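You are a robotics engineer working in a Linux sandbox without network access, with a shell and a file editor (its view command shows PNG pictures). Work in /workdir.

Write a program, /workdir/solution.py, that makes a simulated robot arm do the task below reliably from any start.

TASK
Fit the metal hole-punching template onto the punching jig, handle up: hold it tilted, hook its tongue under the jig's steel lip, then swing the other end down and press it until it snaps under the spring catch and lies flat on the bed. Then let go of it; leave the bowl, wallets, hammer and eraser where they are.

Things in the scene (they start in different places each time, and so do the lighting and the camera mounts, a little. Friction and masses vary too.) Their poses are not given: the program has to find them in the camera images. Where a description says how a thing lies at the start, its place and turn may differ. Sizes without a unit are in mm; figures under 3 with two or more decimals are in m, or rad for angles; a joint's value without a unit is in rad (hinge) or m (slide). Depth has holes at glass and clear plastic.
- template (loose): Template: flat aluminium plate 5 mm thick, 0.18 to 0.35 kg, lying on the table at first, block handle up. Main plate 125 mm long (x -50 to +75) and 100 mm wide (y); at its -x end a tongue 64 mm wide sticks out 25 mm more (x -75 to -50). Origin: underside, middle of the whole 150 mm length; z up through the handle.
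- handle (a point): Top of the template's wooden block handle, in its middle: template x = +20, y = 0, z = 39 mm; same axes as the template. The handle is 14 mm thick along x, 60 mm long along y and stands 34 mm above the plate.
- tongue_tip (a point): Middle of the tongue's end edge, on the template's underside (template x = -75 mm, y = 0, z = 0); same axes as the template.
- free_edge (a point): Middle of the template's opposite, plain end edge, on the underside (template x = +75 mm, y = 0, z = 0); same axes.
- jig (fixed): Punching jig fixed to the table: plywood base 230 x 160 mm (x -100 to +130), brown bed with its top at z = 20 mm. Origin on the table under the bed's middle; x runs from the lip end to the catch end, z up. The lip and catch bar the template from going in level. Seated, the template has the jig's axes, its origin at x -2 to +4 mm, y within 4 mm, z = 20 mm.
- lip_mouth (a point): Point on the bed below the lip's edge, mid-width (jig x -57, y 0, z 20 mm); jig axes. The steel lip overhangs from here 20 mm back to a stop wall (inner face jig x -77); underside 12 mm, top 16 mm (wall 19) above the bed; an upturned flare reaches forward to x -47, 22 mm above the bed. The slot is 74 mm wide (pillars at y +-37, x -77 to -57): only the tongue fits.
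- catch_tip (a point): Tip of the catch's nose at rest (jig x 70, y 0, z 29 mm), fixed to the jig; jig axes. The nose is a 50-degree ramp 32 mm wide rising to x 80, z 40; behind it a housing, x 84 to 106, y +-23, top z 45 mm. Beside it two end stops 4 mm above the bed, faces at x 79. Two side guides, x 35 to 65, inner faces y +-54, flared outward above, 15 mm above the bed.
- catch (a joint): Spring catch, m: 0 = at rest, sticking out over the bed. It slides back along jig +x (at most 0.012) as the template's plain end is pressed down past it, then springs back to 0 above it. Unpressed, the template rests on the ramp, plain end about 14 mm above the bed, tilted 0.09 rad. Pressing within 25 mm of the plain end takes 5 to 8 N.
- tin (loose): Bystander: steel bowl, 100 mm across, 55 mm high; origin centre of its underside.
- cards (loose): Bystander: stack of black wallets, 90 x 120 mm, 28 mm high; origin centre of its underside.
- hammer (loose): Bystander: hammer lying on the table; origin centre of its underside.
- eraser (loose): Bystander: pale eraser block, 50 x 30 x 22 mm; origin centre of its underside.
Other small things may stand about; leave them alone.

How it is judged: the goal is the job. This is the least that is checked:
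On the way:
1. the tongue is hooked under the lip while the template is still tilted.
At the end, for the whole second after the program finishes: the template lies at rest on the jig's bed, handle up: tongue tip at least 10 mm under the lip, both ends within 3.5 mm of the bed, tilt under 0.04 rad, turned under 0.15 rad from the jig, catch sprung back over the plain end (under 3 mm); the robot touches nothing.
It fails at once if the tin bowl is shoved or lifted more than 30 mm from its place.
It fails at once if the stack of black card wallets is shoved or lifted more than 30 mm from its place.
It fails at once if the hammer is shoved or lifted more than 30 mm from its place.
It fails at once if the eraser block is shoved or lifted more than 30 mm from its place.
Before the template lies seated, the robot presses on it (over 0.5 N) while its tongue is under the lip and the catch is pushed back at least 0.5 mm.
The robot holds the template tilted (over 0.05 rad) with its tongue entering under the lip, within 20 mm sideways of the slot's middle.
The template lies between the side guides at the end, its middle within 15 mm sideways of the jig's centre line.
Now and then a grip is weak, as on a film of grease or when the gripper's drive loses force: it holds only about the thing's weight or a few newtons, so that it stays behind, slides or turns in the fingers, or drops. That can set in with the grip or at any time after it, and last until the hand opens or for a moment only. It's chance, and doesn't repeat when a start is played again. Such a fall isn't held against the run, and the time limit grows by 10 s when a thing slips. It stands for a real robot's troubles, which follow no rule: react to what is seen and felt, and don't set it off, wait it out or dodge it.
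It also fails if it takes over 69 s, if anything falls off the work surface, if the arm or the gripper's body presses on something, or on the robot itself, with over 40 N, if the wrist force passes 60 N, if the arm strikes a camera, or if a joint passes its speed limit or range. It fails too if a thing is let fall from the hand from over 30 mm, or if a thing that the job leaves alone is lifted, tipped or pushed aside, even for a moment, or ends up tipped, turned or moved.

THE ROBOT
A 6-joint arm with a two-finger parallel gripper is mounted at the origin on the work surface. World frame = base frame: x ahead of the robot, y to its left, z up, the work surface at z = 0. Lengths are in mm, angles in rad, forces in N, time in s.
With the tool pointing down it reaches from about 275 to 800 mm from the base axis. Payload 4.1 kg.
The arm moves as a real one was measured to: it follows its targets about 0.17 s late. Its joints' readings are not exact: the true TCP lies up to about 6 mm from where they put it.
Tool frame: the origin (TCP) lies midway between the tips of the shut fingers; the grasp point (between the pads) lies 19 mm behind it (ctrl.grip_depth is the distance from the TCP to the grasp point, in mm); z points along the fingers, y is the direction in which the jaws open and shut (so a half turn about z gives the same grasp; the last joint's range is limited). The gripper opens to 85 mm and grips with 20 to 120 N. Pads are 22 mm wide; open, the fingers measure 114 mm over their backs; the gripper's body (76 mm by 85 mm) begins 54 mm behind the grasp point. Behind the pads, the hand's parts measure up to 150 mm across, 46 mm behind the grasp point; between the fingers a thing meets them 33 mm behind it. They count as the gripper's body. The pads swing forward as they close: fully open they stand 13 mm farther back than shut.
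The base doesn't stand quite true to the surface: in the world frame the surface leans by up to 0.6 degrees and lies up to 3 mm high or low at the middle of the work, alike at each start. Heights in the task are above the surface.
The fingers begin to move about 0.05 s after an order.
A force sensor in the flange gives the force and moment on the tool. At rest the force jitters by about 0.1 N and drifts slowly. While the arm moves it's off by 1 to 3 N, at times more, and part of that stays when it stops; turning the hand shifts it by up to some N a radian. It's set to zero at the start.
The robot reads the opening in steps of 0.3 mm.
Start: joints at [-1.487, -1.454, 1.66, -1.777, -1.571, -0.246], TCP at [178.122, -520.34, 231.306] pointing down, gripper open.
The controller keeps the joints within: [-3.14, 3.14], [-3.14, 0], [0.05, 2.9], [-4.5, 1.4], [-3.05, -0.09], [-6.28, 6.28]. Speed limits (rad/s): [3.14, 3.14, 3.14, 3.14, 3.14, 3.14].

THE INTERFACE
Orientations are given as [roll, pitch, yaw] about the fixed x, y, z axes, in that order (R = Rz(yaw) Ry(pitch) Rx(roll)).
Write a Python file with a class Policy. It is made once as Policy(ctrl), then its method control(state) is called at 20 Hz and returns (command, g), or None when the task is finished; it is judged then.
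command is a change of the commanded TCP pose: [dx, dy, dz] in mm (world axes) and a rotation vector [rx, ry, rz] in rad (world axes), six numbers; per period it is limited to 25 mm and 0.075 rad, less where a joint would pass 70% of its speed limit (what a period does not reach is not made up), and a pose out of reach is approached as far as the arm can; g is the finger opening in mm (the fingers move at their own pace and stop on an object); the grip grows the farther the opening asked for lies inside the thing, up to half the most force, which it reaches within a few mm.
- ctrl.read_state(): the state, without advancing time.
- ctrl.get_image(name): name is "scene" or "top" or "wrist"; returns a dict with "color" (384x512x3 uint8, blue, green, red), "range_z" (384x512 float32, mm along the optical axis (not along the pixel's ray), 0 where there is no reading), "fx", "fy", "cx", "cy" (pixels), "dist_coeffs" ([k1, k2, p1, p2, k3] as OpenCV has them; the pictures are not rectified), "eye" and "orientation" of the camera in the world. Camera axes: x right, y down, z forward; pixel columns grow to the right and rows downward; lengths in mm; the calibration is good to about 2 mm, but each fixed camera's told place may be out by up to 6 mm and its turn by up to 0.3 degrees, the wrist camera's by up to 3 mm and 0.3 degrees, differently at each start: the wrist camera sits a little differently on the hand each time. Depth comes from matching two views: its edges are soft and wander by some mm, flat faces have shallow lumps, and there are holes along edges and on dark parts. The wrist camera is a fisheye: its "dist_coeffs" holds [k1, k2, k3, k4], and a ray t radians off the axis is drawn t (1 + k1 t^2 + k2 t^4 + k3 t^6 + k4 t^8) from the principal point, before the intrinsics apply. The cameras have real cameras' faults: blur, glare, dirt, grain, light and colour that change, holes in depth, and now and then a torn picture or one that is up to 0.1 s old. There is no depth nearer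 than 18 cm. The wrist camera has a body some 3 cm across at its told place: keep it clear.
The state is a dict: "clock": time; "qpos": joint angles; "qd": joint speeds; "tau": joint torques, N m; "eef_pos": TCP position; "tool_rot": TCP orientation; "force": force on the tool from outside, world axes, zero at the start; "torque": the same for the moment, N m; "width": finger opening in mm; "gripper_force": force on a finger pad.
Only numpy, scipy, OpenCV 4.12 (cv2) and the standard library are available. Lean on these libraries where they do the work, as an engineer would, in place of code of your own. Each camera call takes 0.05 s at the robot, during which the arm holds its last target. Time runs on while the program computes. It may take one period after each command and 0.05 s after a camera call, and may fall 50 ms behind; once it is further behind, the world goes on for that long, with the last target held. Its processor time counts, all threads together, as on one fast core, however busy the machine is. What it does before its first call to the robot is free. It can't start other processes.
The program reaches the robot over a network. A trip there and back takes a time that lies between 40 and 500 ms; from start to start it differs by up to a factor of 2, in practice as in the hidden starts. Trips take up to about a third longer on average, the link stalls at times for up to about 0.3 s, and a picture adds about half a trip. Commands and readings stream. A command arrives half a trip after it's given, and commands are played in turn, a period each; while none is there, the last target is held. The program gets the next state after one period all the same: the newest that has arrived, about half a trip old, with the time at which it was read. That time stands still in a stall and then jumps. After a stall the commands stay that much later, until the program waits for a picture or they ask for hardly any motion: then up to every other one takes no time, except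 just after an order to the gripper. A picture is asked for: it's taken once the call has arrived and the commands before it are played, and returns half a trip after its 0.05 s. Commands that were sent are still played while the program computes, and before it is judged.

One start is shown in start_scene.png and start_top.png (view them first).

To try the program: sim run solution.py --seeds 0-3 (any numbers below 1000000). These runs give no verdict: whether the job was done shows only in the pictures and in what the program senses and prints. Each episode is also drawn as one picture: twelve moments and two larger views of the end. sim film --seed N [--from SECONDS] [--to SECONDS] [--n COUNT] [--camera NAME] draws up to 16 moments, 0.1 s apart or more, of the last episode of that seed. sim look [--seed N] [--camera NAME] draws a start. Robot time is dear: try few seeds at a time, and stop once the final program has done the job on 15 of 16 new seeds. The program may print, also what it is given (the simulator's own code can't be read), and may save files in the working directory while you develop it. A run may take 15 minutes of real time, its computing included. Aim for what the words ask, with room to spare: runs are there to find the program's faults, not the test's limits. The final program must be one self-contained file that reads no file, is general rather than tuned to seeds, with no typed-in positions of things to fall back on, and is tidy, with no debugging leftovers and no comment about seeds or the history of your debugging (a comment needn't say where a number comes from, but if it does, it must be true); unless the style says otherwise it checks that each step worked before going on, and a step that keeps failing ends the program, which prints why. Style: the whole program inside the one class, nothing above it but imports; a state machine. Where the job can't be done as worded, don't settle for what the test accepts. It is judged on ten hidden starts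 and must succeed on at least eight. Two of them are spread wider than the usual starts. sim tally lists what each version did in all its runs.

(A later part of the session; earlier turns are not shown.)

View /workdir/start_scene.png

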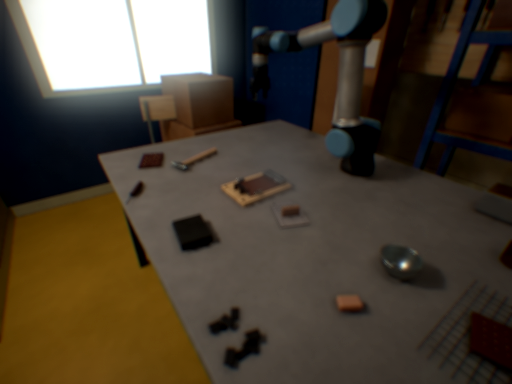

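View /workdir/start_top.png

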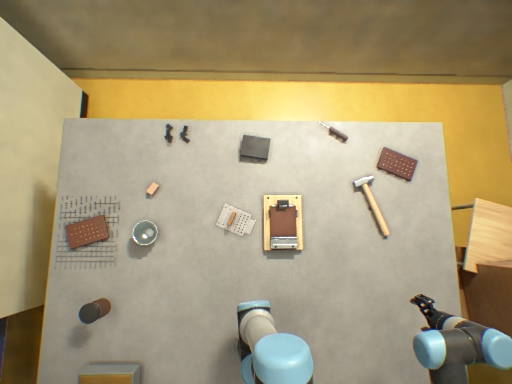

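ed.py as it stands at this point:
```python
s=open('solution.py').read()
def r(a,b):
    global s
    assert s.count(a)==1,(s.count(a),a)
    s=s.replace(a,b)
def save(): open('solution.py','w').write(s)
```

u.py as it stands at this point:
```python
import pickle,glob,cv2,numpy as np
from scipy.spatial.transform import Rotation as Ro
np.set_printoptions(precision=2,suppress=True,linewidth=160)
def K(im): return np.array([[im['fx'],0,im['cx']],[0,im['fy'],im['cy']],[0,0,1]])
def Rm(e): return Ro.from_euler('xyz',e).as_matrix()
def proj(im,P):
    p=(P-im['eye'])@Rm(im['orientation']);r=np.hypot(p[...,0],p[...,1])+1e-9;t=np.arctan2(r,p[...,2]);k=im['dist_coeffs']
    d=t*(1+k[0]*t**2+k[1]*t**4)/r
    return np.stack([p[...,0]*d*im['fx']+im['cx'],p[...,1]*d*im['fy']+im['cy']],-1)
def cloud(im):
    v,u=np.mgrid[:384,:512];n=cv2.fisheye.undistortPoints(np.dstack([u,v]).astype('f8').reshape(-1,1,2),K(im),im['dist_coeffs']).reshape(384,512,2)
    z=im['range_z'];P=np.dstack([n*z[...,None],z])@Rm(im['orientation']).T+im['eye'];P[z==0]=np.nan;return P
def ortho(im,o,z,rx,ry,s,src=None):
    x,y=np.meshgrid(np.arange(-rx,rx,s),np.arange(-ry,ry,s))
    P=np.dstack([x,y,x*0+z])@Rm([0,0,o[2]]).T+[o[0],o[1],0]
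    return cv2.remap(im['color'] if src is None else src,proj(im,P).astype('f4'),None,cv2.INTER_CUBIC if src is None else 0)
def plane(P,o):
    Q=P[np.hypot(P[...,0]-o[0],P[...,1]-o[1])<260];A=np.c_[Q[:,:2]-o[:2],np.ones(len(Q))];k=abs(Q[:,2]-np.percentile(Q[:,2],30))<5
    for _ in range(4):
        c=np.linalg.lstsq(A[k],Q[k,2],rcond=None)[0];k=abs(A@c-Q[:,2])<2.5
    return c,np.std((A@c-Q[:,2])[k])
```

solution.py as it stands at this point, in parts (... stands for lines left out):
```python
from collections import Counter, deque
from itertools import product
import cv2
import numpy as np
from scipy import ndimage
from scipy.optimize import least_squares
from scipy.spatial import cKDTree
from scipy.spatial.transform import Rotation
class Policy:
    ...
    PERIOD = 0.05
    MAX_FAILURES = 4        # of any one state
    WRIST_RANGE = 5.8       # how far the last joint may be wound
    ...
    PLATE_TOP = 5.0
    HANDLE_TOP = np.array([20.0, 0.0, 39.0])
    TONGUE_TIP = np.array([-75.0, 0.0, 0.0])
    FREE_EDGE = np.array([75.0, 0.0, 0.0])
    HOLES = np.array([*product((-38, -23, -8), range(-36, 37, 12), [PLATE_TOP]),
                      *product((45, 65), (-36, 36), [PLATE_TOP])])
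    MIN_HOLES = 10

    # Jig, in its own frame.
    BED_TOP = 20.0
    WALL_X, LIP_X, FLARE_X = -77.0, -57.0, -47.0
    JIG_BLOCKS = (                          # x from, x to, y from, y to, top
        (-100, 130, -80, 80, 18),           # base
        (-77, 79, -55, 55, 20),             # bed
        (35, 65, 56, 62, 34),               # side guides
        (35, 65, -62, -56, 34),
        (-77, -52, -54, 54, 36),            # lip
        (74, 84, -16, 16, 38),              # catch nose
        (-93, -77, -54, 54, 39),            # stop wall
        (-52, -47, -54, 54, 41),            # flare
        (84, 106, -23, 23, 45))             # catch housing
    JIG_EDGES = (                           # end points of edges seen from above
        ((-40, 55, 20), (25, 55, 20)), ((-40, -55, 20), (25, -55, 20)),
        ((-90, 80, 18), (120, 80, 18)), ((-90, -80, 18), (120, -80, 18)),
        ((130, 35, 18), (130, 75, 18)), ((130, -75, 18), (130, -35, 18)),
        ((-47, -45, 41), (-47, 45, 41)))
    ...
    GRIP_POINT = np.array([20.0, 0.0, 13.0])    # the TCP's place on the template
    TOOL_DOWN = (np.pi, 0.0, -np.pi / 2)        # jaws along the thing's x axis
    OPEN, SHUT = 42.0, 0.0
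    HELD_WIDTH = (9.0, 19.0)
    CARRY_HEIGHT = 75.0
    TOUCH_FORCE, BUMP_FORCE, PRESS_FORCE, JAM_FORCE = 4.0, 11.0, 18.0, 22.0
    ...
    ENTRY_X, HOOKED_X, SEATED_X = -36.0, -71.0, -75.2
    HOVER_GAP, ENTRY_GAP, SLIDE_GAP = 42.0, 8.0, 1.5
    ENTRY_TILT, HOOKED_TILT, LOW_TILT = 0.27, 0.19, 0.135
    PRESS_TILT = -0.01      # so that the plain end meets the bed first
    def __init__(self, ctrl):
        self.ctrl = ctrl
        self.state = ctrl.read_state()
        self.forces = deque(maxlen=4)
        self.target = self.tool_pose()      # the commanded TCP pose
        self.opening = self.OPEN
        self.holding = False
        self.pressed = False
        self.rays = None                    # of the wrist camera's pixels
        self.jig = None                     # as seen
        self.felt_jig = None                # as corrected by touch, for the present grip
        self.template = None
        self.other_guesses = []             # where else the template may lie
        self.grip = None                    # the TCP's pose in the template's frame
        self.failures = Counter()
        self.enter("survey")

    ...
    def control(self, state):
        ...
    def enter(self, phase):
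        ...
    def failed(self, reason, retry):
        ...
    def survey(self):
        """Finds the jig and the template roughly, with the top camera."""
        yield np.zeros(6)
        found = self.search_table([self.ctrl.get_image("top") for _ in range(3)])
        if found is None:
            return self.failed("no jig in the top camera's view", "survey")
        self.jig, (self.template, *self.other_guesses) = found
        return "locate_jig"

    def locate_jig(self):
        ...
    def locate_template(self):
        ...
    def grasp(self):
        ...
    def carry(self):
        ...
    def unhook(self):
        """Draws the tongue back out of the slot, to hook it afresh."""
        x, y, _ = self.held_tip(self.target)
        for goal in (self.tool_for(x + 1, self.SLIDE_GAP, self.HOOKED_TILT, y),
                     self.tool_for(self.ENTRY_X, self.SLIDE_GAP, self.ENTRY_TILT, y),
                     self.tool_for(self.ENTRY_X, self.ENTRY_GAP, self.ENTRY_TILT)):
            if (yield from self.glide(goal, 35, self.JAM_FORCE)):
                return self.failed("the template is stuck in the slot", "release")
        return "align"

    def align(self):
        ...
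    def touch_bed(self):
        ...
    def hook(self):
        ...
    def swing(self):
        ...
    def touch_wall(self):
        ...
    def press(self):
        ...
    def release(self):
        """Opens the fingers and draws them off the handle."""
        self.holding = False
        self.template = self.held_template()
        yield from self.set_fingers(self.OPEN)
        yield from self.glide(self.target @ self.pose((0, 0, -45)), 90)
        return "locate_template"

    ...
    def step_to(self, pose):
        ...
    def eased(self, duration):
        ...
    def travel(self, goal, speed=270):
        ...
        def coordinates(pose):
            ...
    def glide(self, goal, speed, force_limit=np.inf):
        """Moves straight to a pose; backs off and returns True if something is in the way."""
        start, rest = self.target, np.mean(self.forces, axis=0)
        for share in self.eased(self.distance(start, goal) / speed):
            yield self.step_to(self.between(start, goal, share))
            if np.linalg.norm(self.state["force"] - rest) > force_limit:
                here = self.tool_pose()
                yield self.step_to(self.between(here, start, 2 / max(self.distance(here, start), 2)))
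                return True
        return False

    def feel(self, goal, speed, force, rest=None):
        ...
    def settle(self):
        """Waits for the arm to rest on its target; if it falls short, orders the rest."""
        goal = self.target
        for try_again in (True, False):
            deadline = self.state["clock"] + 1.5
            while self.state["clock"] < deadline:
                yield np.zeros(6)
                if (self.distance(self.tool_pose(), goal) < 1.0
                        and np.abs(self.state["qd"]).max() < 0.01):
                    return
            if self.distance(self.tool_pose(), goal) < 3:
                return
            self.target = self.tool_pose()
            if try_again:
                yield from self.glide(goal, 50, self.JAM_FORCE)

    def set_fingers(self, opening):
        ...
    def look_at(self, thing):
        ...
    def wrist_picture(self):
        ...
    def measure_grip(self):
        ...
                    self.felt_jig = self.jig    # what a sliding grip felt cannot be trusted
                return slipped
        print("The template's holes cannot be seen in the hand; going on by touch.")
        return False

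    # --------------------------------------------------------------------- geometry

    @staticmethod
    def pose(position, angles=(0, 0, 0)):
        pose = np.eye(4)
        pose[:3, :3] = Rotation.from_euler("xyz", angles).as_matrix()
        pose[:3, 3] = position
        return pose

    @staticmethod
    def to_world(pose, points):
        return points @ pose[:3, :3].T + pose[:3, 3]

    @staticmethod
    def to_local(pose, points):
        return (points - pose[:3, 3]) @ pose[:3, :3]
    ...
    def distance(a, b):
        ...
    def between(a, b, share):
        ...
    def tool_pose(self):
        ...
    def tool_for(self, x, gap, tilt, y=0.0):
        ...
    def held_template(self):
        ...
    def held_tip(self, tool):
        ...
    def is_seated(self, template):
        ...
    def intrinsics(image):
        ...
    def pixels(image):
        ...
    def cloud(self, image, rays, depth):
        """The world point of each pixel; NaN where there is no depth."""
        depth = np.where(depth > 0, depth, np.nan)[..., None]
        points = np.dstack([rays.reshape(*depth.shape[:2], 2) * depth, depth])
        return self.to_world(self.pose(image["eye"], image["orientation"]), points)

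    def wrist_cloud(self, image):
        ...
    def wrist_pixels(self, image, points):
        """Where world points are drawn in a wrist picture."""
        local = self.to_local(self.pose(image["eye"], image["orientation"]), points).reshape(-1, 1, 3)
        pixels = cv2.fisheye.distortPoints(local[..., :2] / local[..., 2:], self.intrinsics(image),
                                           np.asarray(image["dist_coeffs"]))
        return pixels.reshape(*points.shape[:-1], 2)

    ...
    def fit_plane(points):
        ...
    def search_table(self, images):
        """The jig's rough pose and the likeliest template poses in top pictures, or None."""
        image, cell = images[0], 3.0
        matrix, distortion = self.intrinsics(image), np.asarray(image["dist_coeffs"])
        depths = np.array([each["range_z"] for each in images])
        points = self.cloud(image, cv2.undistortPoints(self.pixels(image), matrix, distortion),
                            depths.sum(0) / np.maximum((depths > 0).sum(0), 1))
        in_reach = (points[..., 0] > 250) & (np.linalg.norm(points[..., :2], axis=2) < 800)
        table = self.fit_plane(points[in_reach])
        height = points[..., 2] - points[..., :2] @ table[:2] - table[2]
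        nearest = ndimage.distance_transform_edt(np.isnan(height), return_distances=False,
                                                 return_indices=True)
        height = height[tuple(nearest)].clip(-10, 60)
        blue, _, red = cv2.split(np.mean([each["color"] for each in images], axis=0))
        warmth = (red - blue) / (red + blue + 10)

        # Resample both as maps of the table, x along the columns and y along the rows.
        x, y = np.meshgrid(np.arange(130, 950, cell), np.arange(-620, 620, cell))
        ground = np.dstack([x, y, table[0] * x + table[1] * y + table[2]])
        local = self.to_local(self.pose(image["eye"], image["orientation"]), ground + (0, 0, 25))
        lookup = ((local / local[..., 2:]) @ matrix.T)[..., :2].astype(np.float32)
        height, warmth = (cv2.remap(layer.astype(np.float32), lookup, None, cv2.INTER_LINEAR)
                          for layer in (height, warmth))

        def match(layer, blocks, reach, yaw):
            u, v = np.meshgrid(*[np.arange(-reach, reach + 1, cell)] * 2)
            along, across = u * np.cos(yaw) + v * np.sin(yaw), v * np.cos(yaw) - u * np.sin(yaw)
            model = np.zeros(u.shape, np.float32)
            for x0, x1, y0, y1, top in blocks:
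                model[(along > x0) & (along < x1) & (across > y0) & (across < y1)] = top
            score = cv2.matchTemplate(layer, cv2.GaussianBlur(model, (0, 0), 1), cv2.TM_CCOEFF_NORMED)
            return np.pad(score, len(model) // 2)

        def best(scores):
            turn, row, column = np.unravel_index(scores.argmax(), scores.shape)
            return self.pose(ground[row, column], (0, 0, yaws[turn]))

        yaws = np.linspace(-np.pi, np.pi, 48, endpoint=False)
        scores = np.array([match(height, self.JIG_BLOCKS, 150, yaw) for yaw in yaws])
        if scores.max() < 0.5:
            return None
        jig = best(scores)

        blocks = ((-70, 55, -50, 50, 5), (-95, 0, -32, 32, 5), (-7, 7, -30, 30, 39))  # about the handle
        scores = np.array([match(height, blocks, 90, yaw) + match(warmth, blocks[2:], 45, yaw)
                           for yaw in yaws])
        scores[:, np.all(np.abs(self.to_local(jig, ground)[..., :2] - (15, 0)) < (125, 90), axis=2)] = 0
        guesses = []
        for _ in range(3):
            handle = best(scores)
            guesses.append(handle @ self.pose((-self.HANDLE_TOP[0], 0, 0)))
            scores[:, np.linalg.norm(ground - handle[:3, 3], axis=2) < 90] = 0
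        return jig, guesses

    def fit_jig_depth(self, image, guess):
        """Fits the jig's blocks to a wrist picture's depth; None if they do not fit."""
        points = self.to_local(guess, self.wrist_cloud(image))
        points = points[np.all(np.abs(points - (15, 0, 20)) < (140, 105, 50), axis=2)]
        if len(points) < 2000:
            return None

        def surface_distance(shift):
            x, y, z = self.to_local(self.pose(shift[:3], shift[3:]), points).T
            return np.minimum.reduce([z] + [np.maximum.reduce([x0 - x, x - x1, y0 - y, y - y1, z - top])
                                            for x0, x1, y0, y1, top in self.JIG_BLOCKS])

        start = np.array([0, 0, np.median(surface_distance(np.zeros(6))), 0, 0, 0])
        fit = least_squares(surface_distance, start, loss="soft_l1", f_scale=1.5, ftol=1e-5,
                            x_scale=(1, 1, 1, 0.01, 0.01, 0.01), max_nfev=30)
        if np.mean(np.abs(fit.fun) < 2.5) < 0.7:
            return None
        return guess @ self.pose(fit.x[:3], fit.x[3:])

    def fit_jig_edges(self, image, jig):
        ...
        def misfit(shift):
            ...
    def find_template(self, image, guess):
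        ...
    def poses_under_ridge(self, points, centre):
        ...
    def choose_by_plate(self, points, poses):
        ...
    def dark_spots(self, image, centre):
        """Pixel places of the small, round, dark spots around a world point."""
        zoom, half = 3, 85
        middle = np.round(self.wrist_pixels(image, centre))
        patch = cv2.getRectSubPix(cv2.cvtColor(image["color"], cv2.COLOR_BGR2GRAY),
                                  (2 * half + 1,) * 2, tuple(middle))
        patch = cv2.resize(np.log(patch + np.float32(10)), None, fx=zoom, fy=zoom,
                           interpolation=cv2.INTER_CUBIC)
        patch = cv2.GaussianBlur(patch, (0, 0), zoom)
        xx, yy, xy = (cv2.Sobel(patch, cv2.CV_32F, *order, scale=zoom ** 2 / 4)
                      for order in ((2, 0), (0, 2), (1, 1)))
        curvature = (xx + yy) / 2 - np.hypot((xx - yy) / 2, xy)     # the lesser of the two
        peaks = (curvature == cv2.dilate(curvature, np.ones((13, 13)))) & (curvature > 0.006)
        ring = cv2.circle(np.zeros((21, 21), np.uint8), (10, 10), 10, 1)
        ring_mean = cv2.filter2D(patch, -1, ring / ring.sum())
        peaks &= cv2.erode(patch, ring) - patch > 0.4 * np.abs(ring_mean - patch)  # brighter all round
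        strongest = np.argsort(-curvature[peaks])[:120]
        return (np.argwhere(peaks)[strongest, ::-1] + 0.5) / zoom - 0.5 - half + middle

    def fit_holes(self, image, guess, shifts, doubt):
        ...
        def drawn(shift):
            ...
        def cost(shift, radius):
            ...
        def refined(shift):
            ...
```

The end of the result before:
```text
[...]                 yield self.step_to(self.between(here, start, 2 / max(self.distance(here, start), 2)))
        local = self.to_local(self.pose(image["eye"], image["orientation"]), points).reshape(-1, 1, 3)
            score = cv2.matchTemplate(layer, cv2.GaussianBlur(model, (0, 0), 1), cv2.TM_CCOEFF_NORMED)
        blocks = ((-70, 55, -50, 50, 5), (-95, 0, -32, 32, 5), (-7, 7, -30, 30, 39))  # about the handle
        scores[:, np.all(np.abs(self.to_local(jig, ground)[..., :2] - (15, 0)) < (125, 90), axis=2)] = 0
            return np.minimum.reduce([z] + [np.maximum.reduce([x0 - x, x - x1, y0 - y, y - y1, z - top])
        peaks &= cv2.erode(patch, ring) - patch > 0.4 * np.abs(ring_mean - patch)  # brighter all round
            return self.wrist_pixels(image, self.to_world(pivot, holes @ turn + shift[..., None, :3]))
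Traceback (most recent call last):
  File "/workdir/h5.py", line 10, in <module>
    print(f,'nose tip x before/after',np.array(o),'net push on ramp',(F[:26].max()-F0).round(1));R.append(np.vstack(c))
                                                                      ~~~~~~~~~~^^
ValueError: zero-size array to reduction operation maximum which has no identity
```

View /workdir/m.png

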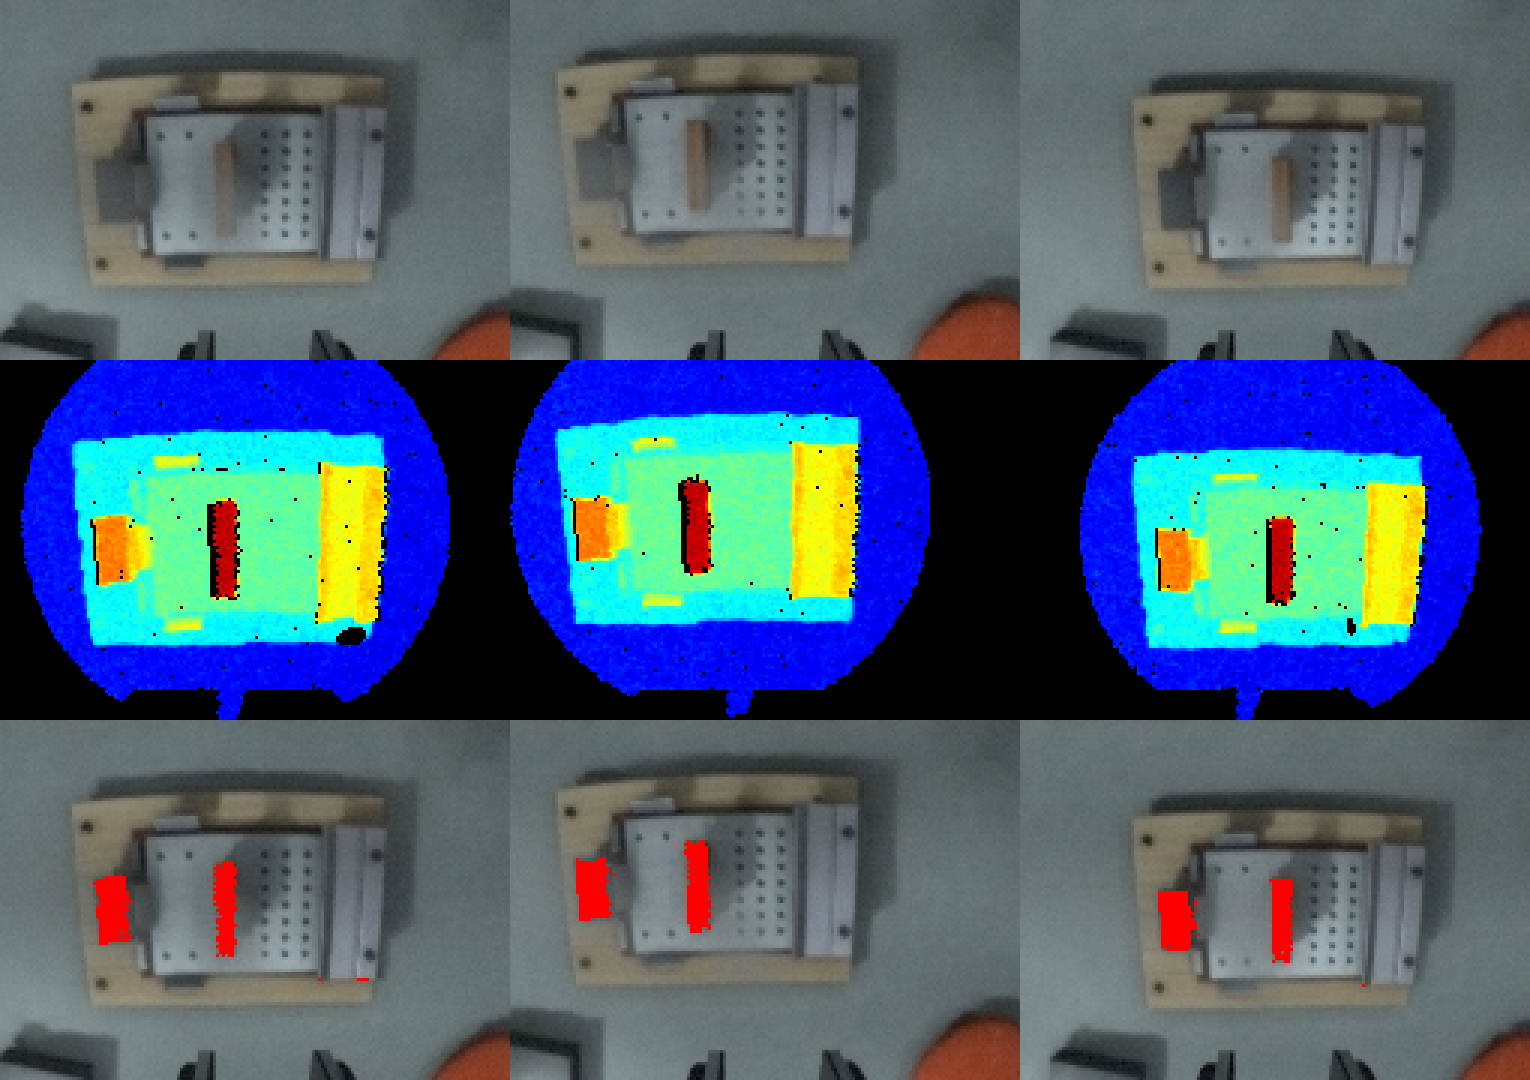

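```bash
cd /workdir; python3 - <<'E'
import ed
from ed import r
r("WALL_X, LIP_X, FLARE_X = -77.0, -57.0, -47.0","WALL_X = -77.0")
r("        self.target = self.tool_pose()      # the commanded TCP pose\n","        self.home = self.tool_pose()        # out of the top camera's way\n        self.target = self.home             # the commanded TCP pose\n")
r("""        yield np.zeros(6)
        found =""","""        yield from self.travel(self.home)
        yield from self.settle()
        found =""")
r("glide(goal, 35, self.JAM_FORCE)","glide(goal, 20, self.JAM_FORCE)")
r("""                yield self.step_to(self.between(here, start, 2 / max(self.distance(here, start), 2)))
""","""                clear = self.between(here, start, 2 / max(self.distance(here, start), 2))
                yield self.step_to(self.between(self.target, clear, 0.5))
                yield self.step_to(clear)
""")
r("""        local = self.to_local(self.pose(image["eye"], image["orientation"]), points).reshape(-1, 1, 3)""","""        local = self.to_local(self.camera(image), points).reshape(-1, 1, 3)""")
ed.s=ed.s.replace('self.pose(image["eye"], image["orientation"])','self.camera(image)')
r("""    @staticmethod
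    def intrinsics""","""    def camera(self, image):
        return self.pose(image["eye"], image["orientation"])

    @staticmethod
    def intrinsics""")
r("""            score = cv2.matchTemplate(layer, cv2.GaussianBlur(model, (0, 0), 1), cv2.TM_CCOEFF_NORMED)
            return np.pad(score, len(model) // 2)""","""            model = cv2.GaussianBlur(model, (0, 0), 1)
            return np.pad(cv2.matchTemplate(layer, model, cv2.TM_CCOEFF_NORMED), len(model) // 2)""")
r("""        blocks = ((-70, 55, -50, 50, 5), (-95, 0, -32, 32, 5), (-7, 7, -30, 30, 39))  # about the handle""","""        # Plate, tongue and handle, about the handle's middle.
        blocks = ((-70, 55, -50, 50, 5), (-95, 0, -32, 32, 5), (-7, 7, -30, 30, 39))""")
r("""        scores[:, np.all(np.abs(self.to_local(jig, ground)[..., :2] - (15, 0)) < (125, 90), axis=2)] = 0""","""        on_jig = np.all(np.abs(self.to_local(jig, ground)[..., :2] - (15, 0)) < (125, 90), axis=2)
        scores[:, on_jig] = 0""")
r("""            return np.minimum.reduce([z] + [np.maximum.reduce([x0 - x, x - x1, y0 - y, y - y1, z - top])
                                            for x0, x1, y0, y1, top in self.JIG_BLOCKS])""","""            to_blocks = [np.maximum.reduce([x0 - x, x - x1, y0 - y, y - y1, z - top])
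                         for x0, x1, y0, y1, top in self.JIG_BLOCKS]
            return np.minimum.reduce([z, *to_blocks])""")
r("""        ring = cv2.circle""","""
        # A hole, unlike a corner of the fingers, has brighter ground all round it.
        ring = cv2.circle""")
r("  # brighter all round","")
r("""        yield from self.set_fingers(self.OPEN)
        yield from self.glide(self.target""","""        yield from self.set_fingers(self.OPEN)
        if self.state["width"] < self.HELD_WIDTH[1]:
            return self.failed("the fingers did not open", "release")
        yield from self.glide(self.target""")
ed.save()
E
cat > h6.py <<'E'
from u import *
s=open('solution.py').read().replace("        jig = best(scores)\n","        jig = best(scores);m=scores.max((1,2));print('jig %.2f flip %.2f'%(m.max(),np.roll(m,-m.argmax())[8:40].max()),end=' T ')\n").replace("handle = best(scores)\n","handle = best(scores);print('%.2f'%scores.max(),end=' ')\n").replace("        if np.mean(np.abs(fit.fun)","        print('inl %.2f'%np.mean(np.abs(fit.fun) < 2.5),end=' ')\n        if np.mean(np.abs(fit.fun)")
exec(s);p=Policy.__new__(Policy);p.rays=None
for f in sorted(glob.glob('data/r_*')):
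    L,I=pickle.load(open(f,'rb'));J,G=p.search_table([i[1] for i in I[:3]]);p.fit_jig_depth(I[3][1],J);p.fit_jig_depth(I[3][1],J@p.pose((30,0,0),(0,0,np.pi)));print()
E
python3 h6.py
```

```text
jig 0.97 flip 0.90 T 1.83 1.35 1.18 inl 0.97 inl 0.80 
jig 0.96 flip 0.89 T 1.81 1.41 1.21 inl 0.97 inl 0.80 
jig 0.96 flip 0.86 T 1.84 1.42 1.15 inl 0.96 inl 0.80 
jig 0.96 flip 0.89 T 1.74 1.35 1.05 inl 0.97 inl 0.80 
jig 0.97 flip 0.90 T 1.80 1.25 1.14 inl 0.97 inl 0.80 
jig 0.96 flip 0.88 T 1.81 1.45 1.26 inl 0.97 inl 0.80 
jig 0.95 flip 0.87 T 1.78 1.11 1.11 inl 0.96 inl 0.80 
jig 0.95 flip 0.90 T 1.85 1.26 1.22 inl 0.96 inl 0.80 
jig 0.93 flip 0.86 T 1.85 1.34 1.18 inl 0.97 inl 0.80 
jig 0.97 flip 0.90 T 1.77 1.43 1.22 inl 0.97 inl 0.80 
jig 0.91 flip 0.80 T 1.84 1.30 1.10 inl 0.97 inl 0.80 
jig 0.97 flip 0.89 T 1.83 1.34 1.11 inl 0.97 inl 0.80 
jig 0.97 flip 0.89 T 1.82 1.40 1.20 inl 0.97 inl 0.80
```

```bash
cd /workdir; sed -i 's/< 2.5) < 0.7:/< 2.5) < 0.87:/' solution.py; sim run solution.py --seeds 1000-1015
```

```text
seed 1000: ran (32.53 s, 0.63 s of it while the program computed)
  peaks (forces smoothed over 0.04 s; joint_speed as a share of its limit): {'wrist_N': 25.7, 'joint_speed': 0.62}
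  printed:
    The template lies seated.
seed 1001: ran (27.27 s, 0.64 s of it while the program computed)
  peaks (forces smoothed over 0.04 s; joint_speed as a share of its limit): {'wrist_N': 17.7, 'joint_speed': 0.62}
  printed:
    The template lies seated.
seed 1002: ran (29.95 s, 0.67 s of it while the program computed)
  peaks (forces smoothed over 0.04 s; joint_speed as a share of its limit): {'wrist_N': 20.74, 'joint_speed': 0.4}
  printed:
    The template lies seated.
seed 1003: ran (34.44 s, 0.62 s of it while the program computed)
  peaks (forces smoothed over 0.04 s; joint_speed as a share of its limit): {'wrist_N': 28.58, 'joint_speed': 0.55}
  printed:
    10.7 s, carry: the template slipped out of the fingers
    The template lies seated.
seed 1004: ran (30.76 s, 0.61 s of it while the program computed)
  peaks (forces smoothed over 0.04 s; joint_speed as a share of its limit): {'wrist_N': 21.76, 'joint_speed': 0.57}
  printed:
    The template lies seated.
seed 1005: ran (29.29 s, 0.62 s of it while the program computed)
  peaks (forces smoothed over 0.04 s; joint_speed as a share of its limit): {'wrist_N': 18.53, 'joint_speed': 0.27}
  printed:
    The template lies seated.
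seed 1006: ran (29.57 s, 0.58 s of it while the program computed)
  peaks (forces smoothed over 0.04 s; joint_speed as a share of its limit): {'wrist_N': 29.72, 'joint_speed': 0.3}
  printed:
    The template lies seated.
seed 1007: ran (34.02 s, 0.66 s of it while the program computed)
  peaks (forces smoothed over 0.04 s; joint_speed as a share of its limit): {'wrist_N': 11.28, 'joint_speed': 0.24}
  printed:
    The template lies seated.
seed 1008: ran (31.57 s, 0.63 s of it while the program computed)
  peaks (forces smoothed over 0.04 s; joint_speed as a share of its limit): {'wrist_N': 25.04, 'joint_speed': 0.62}
  printed:
    The template lies seated.
seed 1009: ran (28.65 s, 0.63 s of it while the program computed)
  peaks (forces smoothed over 0.04 s; joint_speed as a share of its limit): {'wrist_N': 9.27, 'joint_speed': 0.37}
  printed:
    The template lies seated.
seed 1010: ran (29.64 s, 0.62 s of it while the program computed)
  peaks (forces smoothed over 0.04 s; joint_speed as a share of its limit): {'wrist_N': 19.9, 'joint_speed': 0.22}
  printed:
    The template lies seated.
seed 1011: ran (29.97 s, 0.62 s of it while the program computed)
  peaks (forces smoothed over 0.04 s; joint_speed as a share of its limit): {'wrist_N': 22.0, 'joint_speed': 0.32}
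  printed:
    The template lies seated.
seed 1012: ran (28.84 s, 0.61 s of it while the program computed)
  peaks (forces smoothed over 0.04 s; joint_speed as a share of its limit): {'wrist_N': 19.54, 'joint_speed': 0.34}
  printed:
    The template lies seated.
seed 1013: ran (30.45 s, 0.62 s of it while the program computed)
  peaks (forces smoothed over 0.04 s; joint_speed as a share of its limit): {'wrist_N': 20.26, 'joint_speed': 0.5}
  printed:
    The template lies seated.
seed 1014: ran (27.2 s, 0.62 s of it while the program computed)
  peaks (forces smoothed over 0.04 s; joint_speed as a share of its limit): {'wrist_N': 19.89, 'joint_speed': 0.46}
  printed:
    The template lies seated.
seed 1015: ran (33.13 s, 0.58 s of it while the program computed)
  peaks (forces smoothed over 0.04 s; joint_speed as a share of its limit): {'wrist_N': 24.8, 'joint_speed': 0.34}
  printed:
    The template lies seated.
seed 1000 drawn, picture: /workdir/pics/film_41_1000.png
seed 1001 drawn, picture: /workdir/pics/film_41_1001.png
seed 1002 drawn, picture: /workdir/pics/film_41_1002.png
seed 1003 drawn, picture: /workdir/pics/film_41_1003.png
seed 1004 drawn, picture: /workdir/pics/film_41_1004.png
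seed 1005 drawn, picture: /workdir/pics/film_41_1005.png
seed 1006 drawn, picture: /workdir/pics/film_41_1006.png
seed 1007 drawn, picture: /workdir/pics/film_41_1007.png
seed 1008 drawn, picture: /workdir/pics/film_41_1008.png
seed 1009 drawn, picture: /workdir/pics/film_41_1009.png
seed 1010 drawn, picture: /workdir/pics/film_41_1010.png
seed 1011 drawn, picture: /workdir/pics/film_41_1011.png
seed 1012 drawn, picture: /workdir/pics/film_41_1012.png
seed 1013 drawn, picture: /workdir/pics/film_41_1013.png
seed 1014 drawn, picture: /workdir/pics/film_41_1014.png
seed 1015 drawn, picture: /workdir/pics/film_41_1015.png
16 run
```

```bash
cd /workdir; python3 - <<'E'
import cv2,numpy as np
A=[];B=[]
for s in range(1000,1016):
    I=cv2.imread(f'pics/film_41_{s}.png')
    A.append(cv2.putText(cv2.resize(I[825:920,240:365],None,fx=3.1,fy=3.1,interpolation=cv2.INTER_CUBIC),str(s),(5,20),0,.6,(0,0,255),2))
    a,b=I[:225,:300],I[450:675,900:1200];c=b.copy();c[cv2.absdiff(a,b).max(2)>28]=(0,0,255)
    B.append(cv2.resize(c[50:,40:],None,fx=1.6,fy=1.6))
for n,R in(('m.png',A),('m2.png',B)): cv2.imwrite(n,np.vstack([np.hstack(R[i:i+4]) for i in range(0,16,4)]))
E
sim tally; grep -n -i -E 'seed|pickle|open\(|debug' solution.py; python3 -m py_compile solution.py && wc -l solution.py
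```

View /workdir/m.png

View /workdir/m2.png

```text
version 1, probe.py: 4 runs, on seeds 0-3; peak wrist force 0 N, highest fall 0 mm, largest shift of a thing to be left alone 0 mm
version 2, probe.py: 3 runs, on seeds 0,2,8; peak wrist force 3 N, highest fall 0 mm, largest shift of a thing to be left alone 0 mm
version 3, dbg.py: 1 runs, on seeds 0; peak wrist force 31 N, highest fall 0 mm, largest shift of a thing to be left alone 0 mm
version 4, dbg.py: 6 runs, on seeds 1-6; peak wrist force 21 N, highest fall 0 mm, largest shift of a thing to be left alone 0 mm
version 5, dbg_drop.py: 5 runs, on seeds 1-4,6; peak wrist force 28 N, highest fall 21 mm, largest shift of a thing to be left alone 1 mm
version 6, dbg.py: 6 runs, on seeds 11-12,19,28,32-33; peak wrist force 23 N, highest fall 0 mm, largest shift of a thing to be left alone 0 mm
version 7, solution.py as it stands: 16 runs, on seeds 1000-1015; peak wrist force 30 N, highest fall 0 mm, largest shift of a thing to be left alone 0 mm
701 solution.py
```

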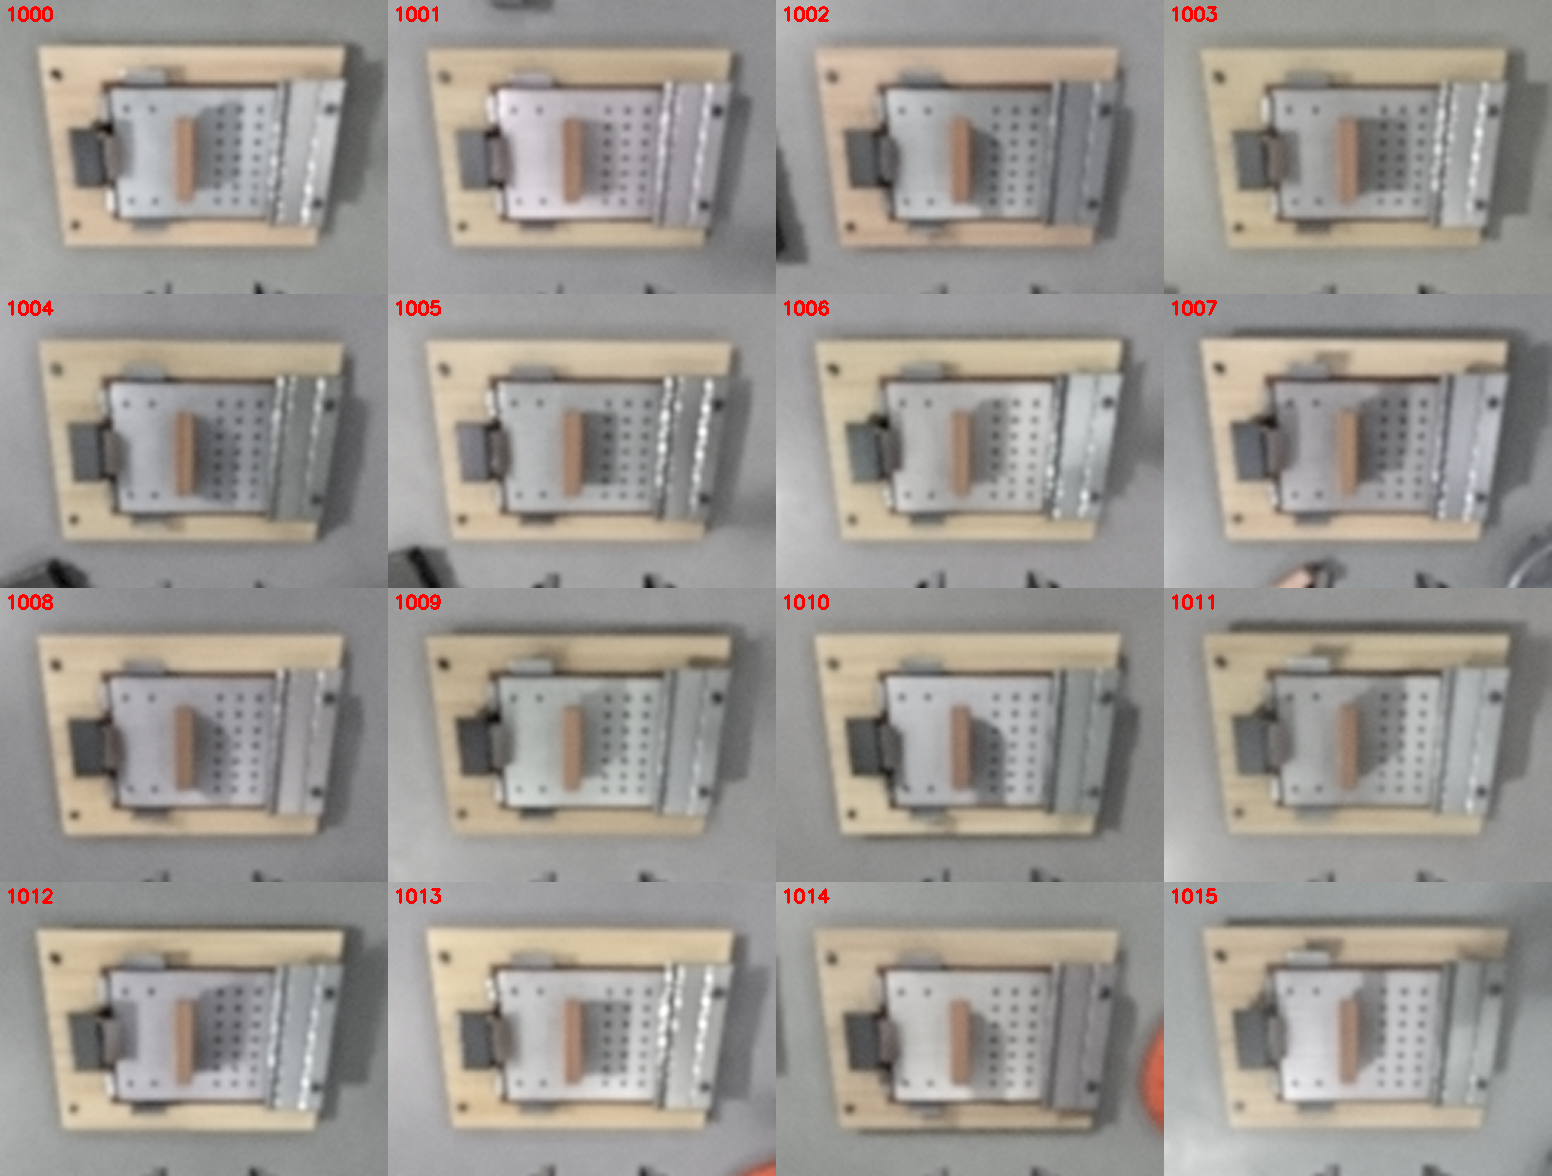

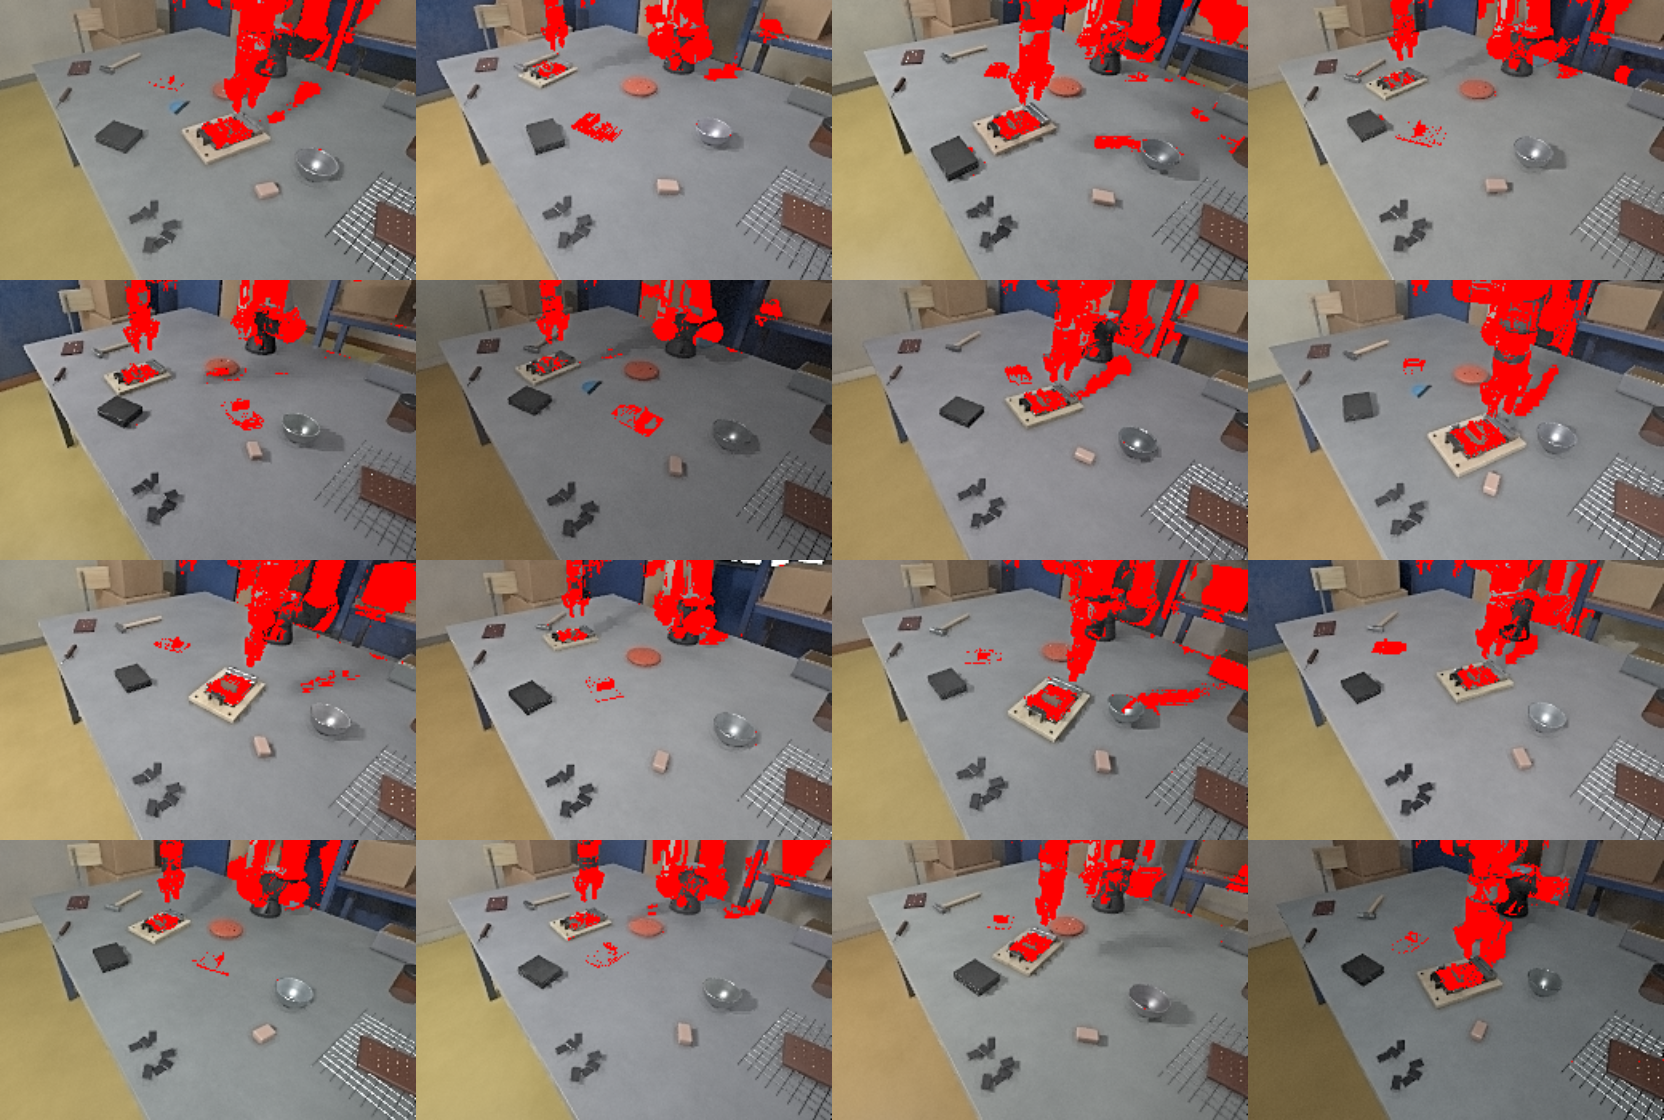

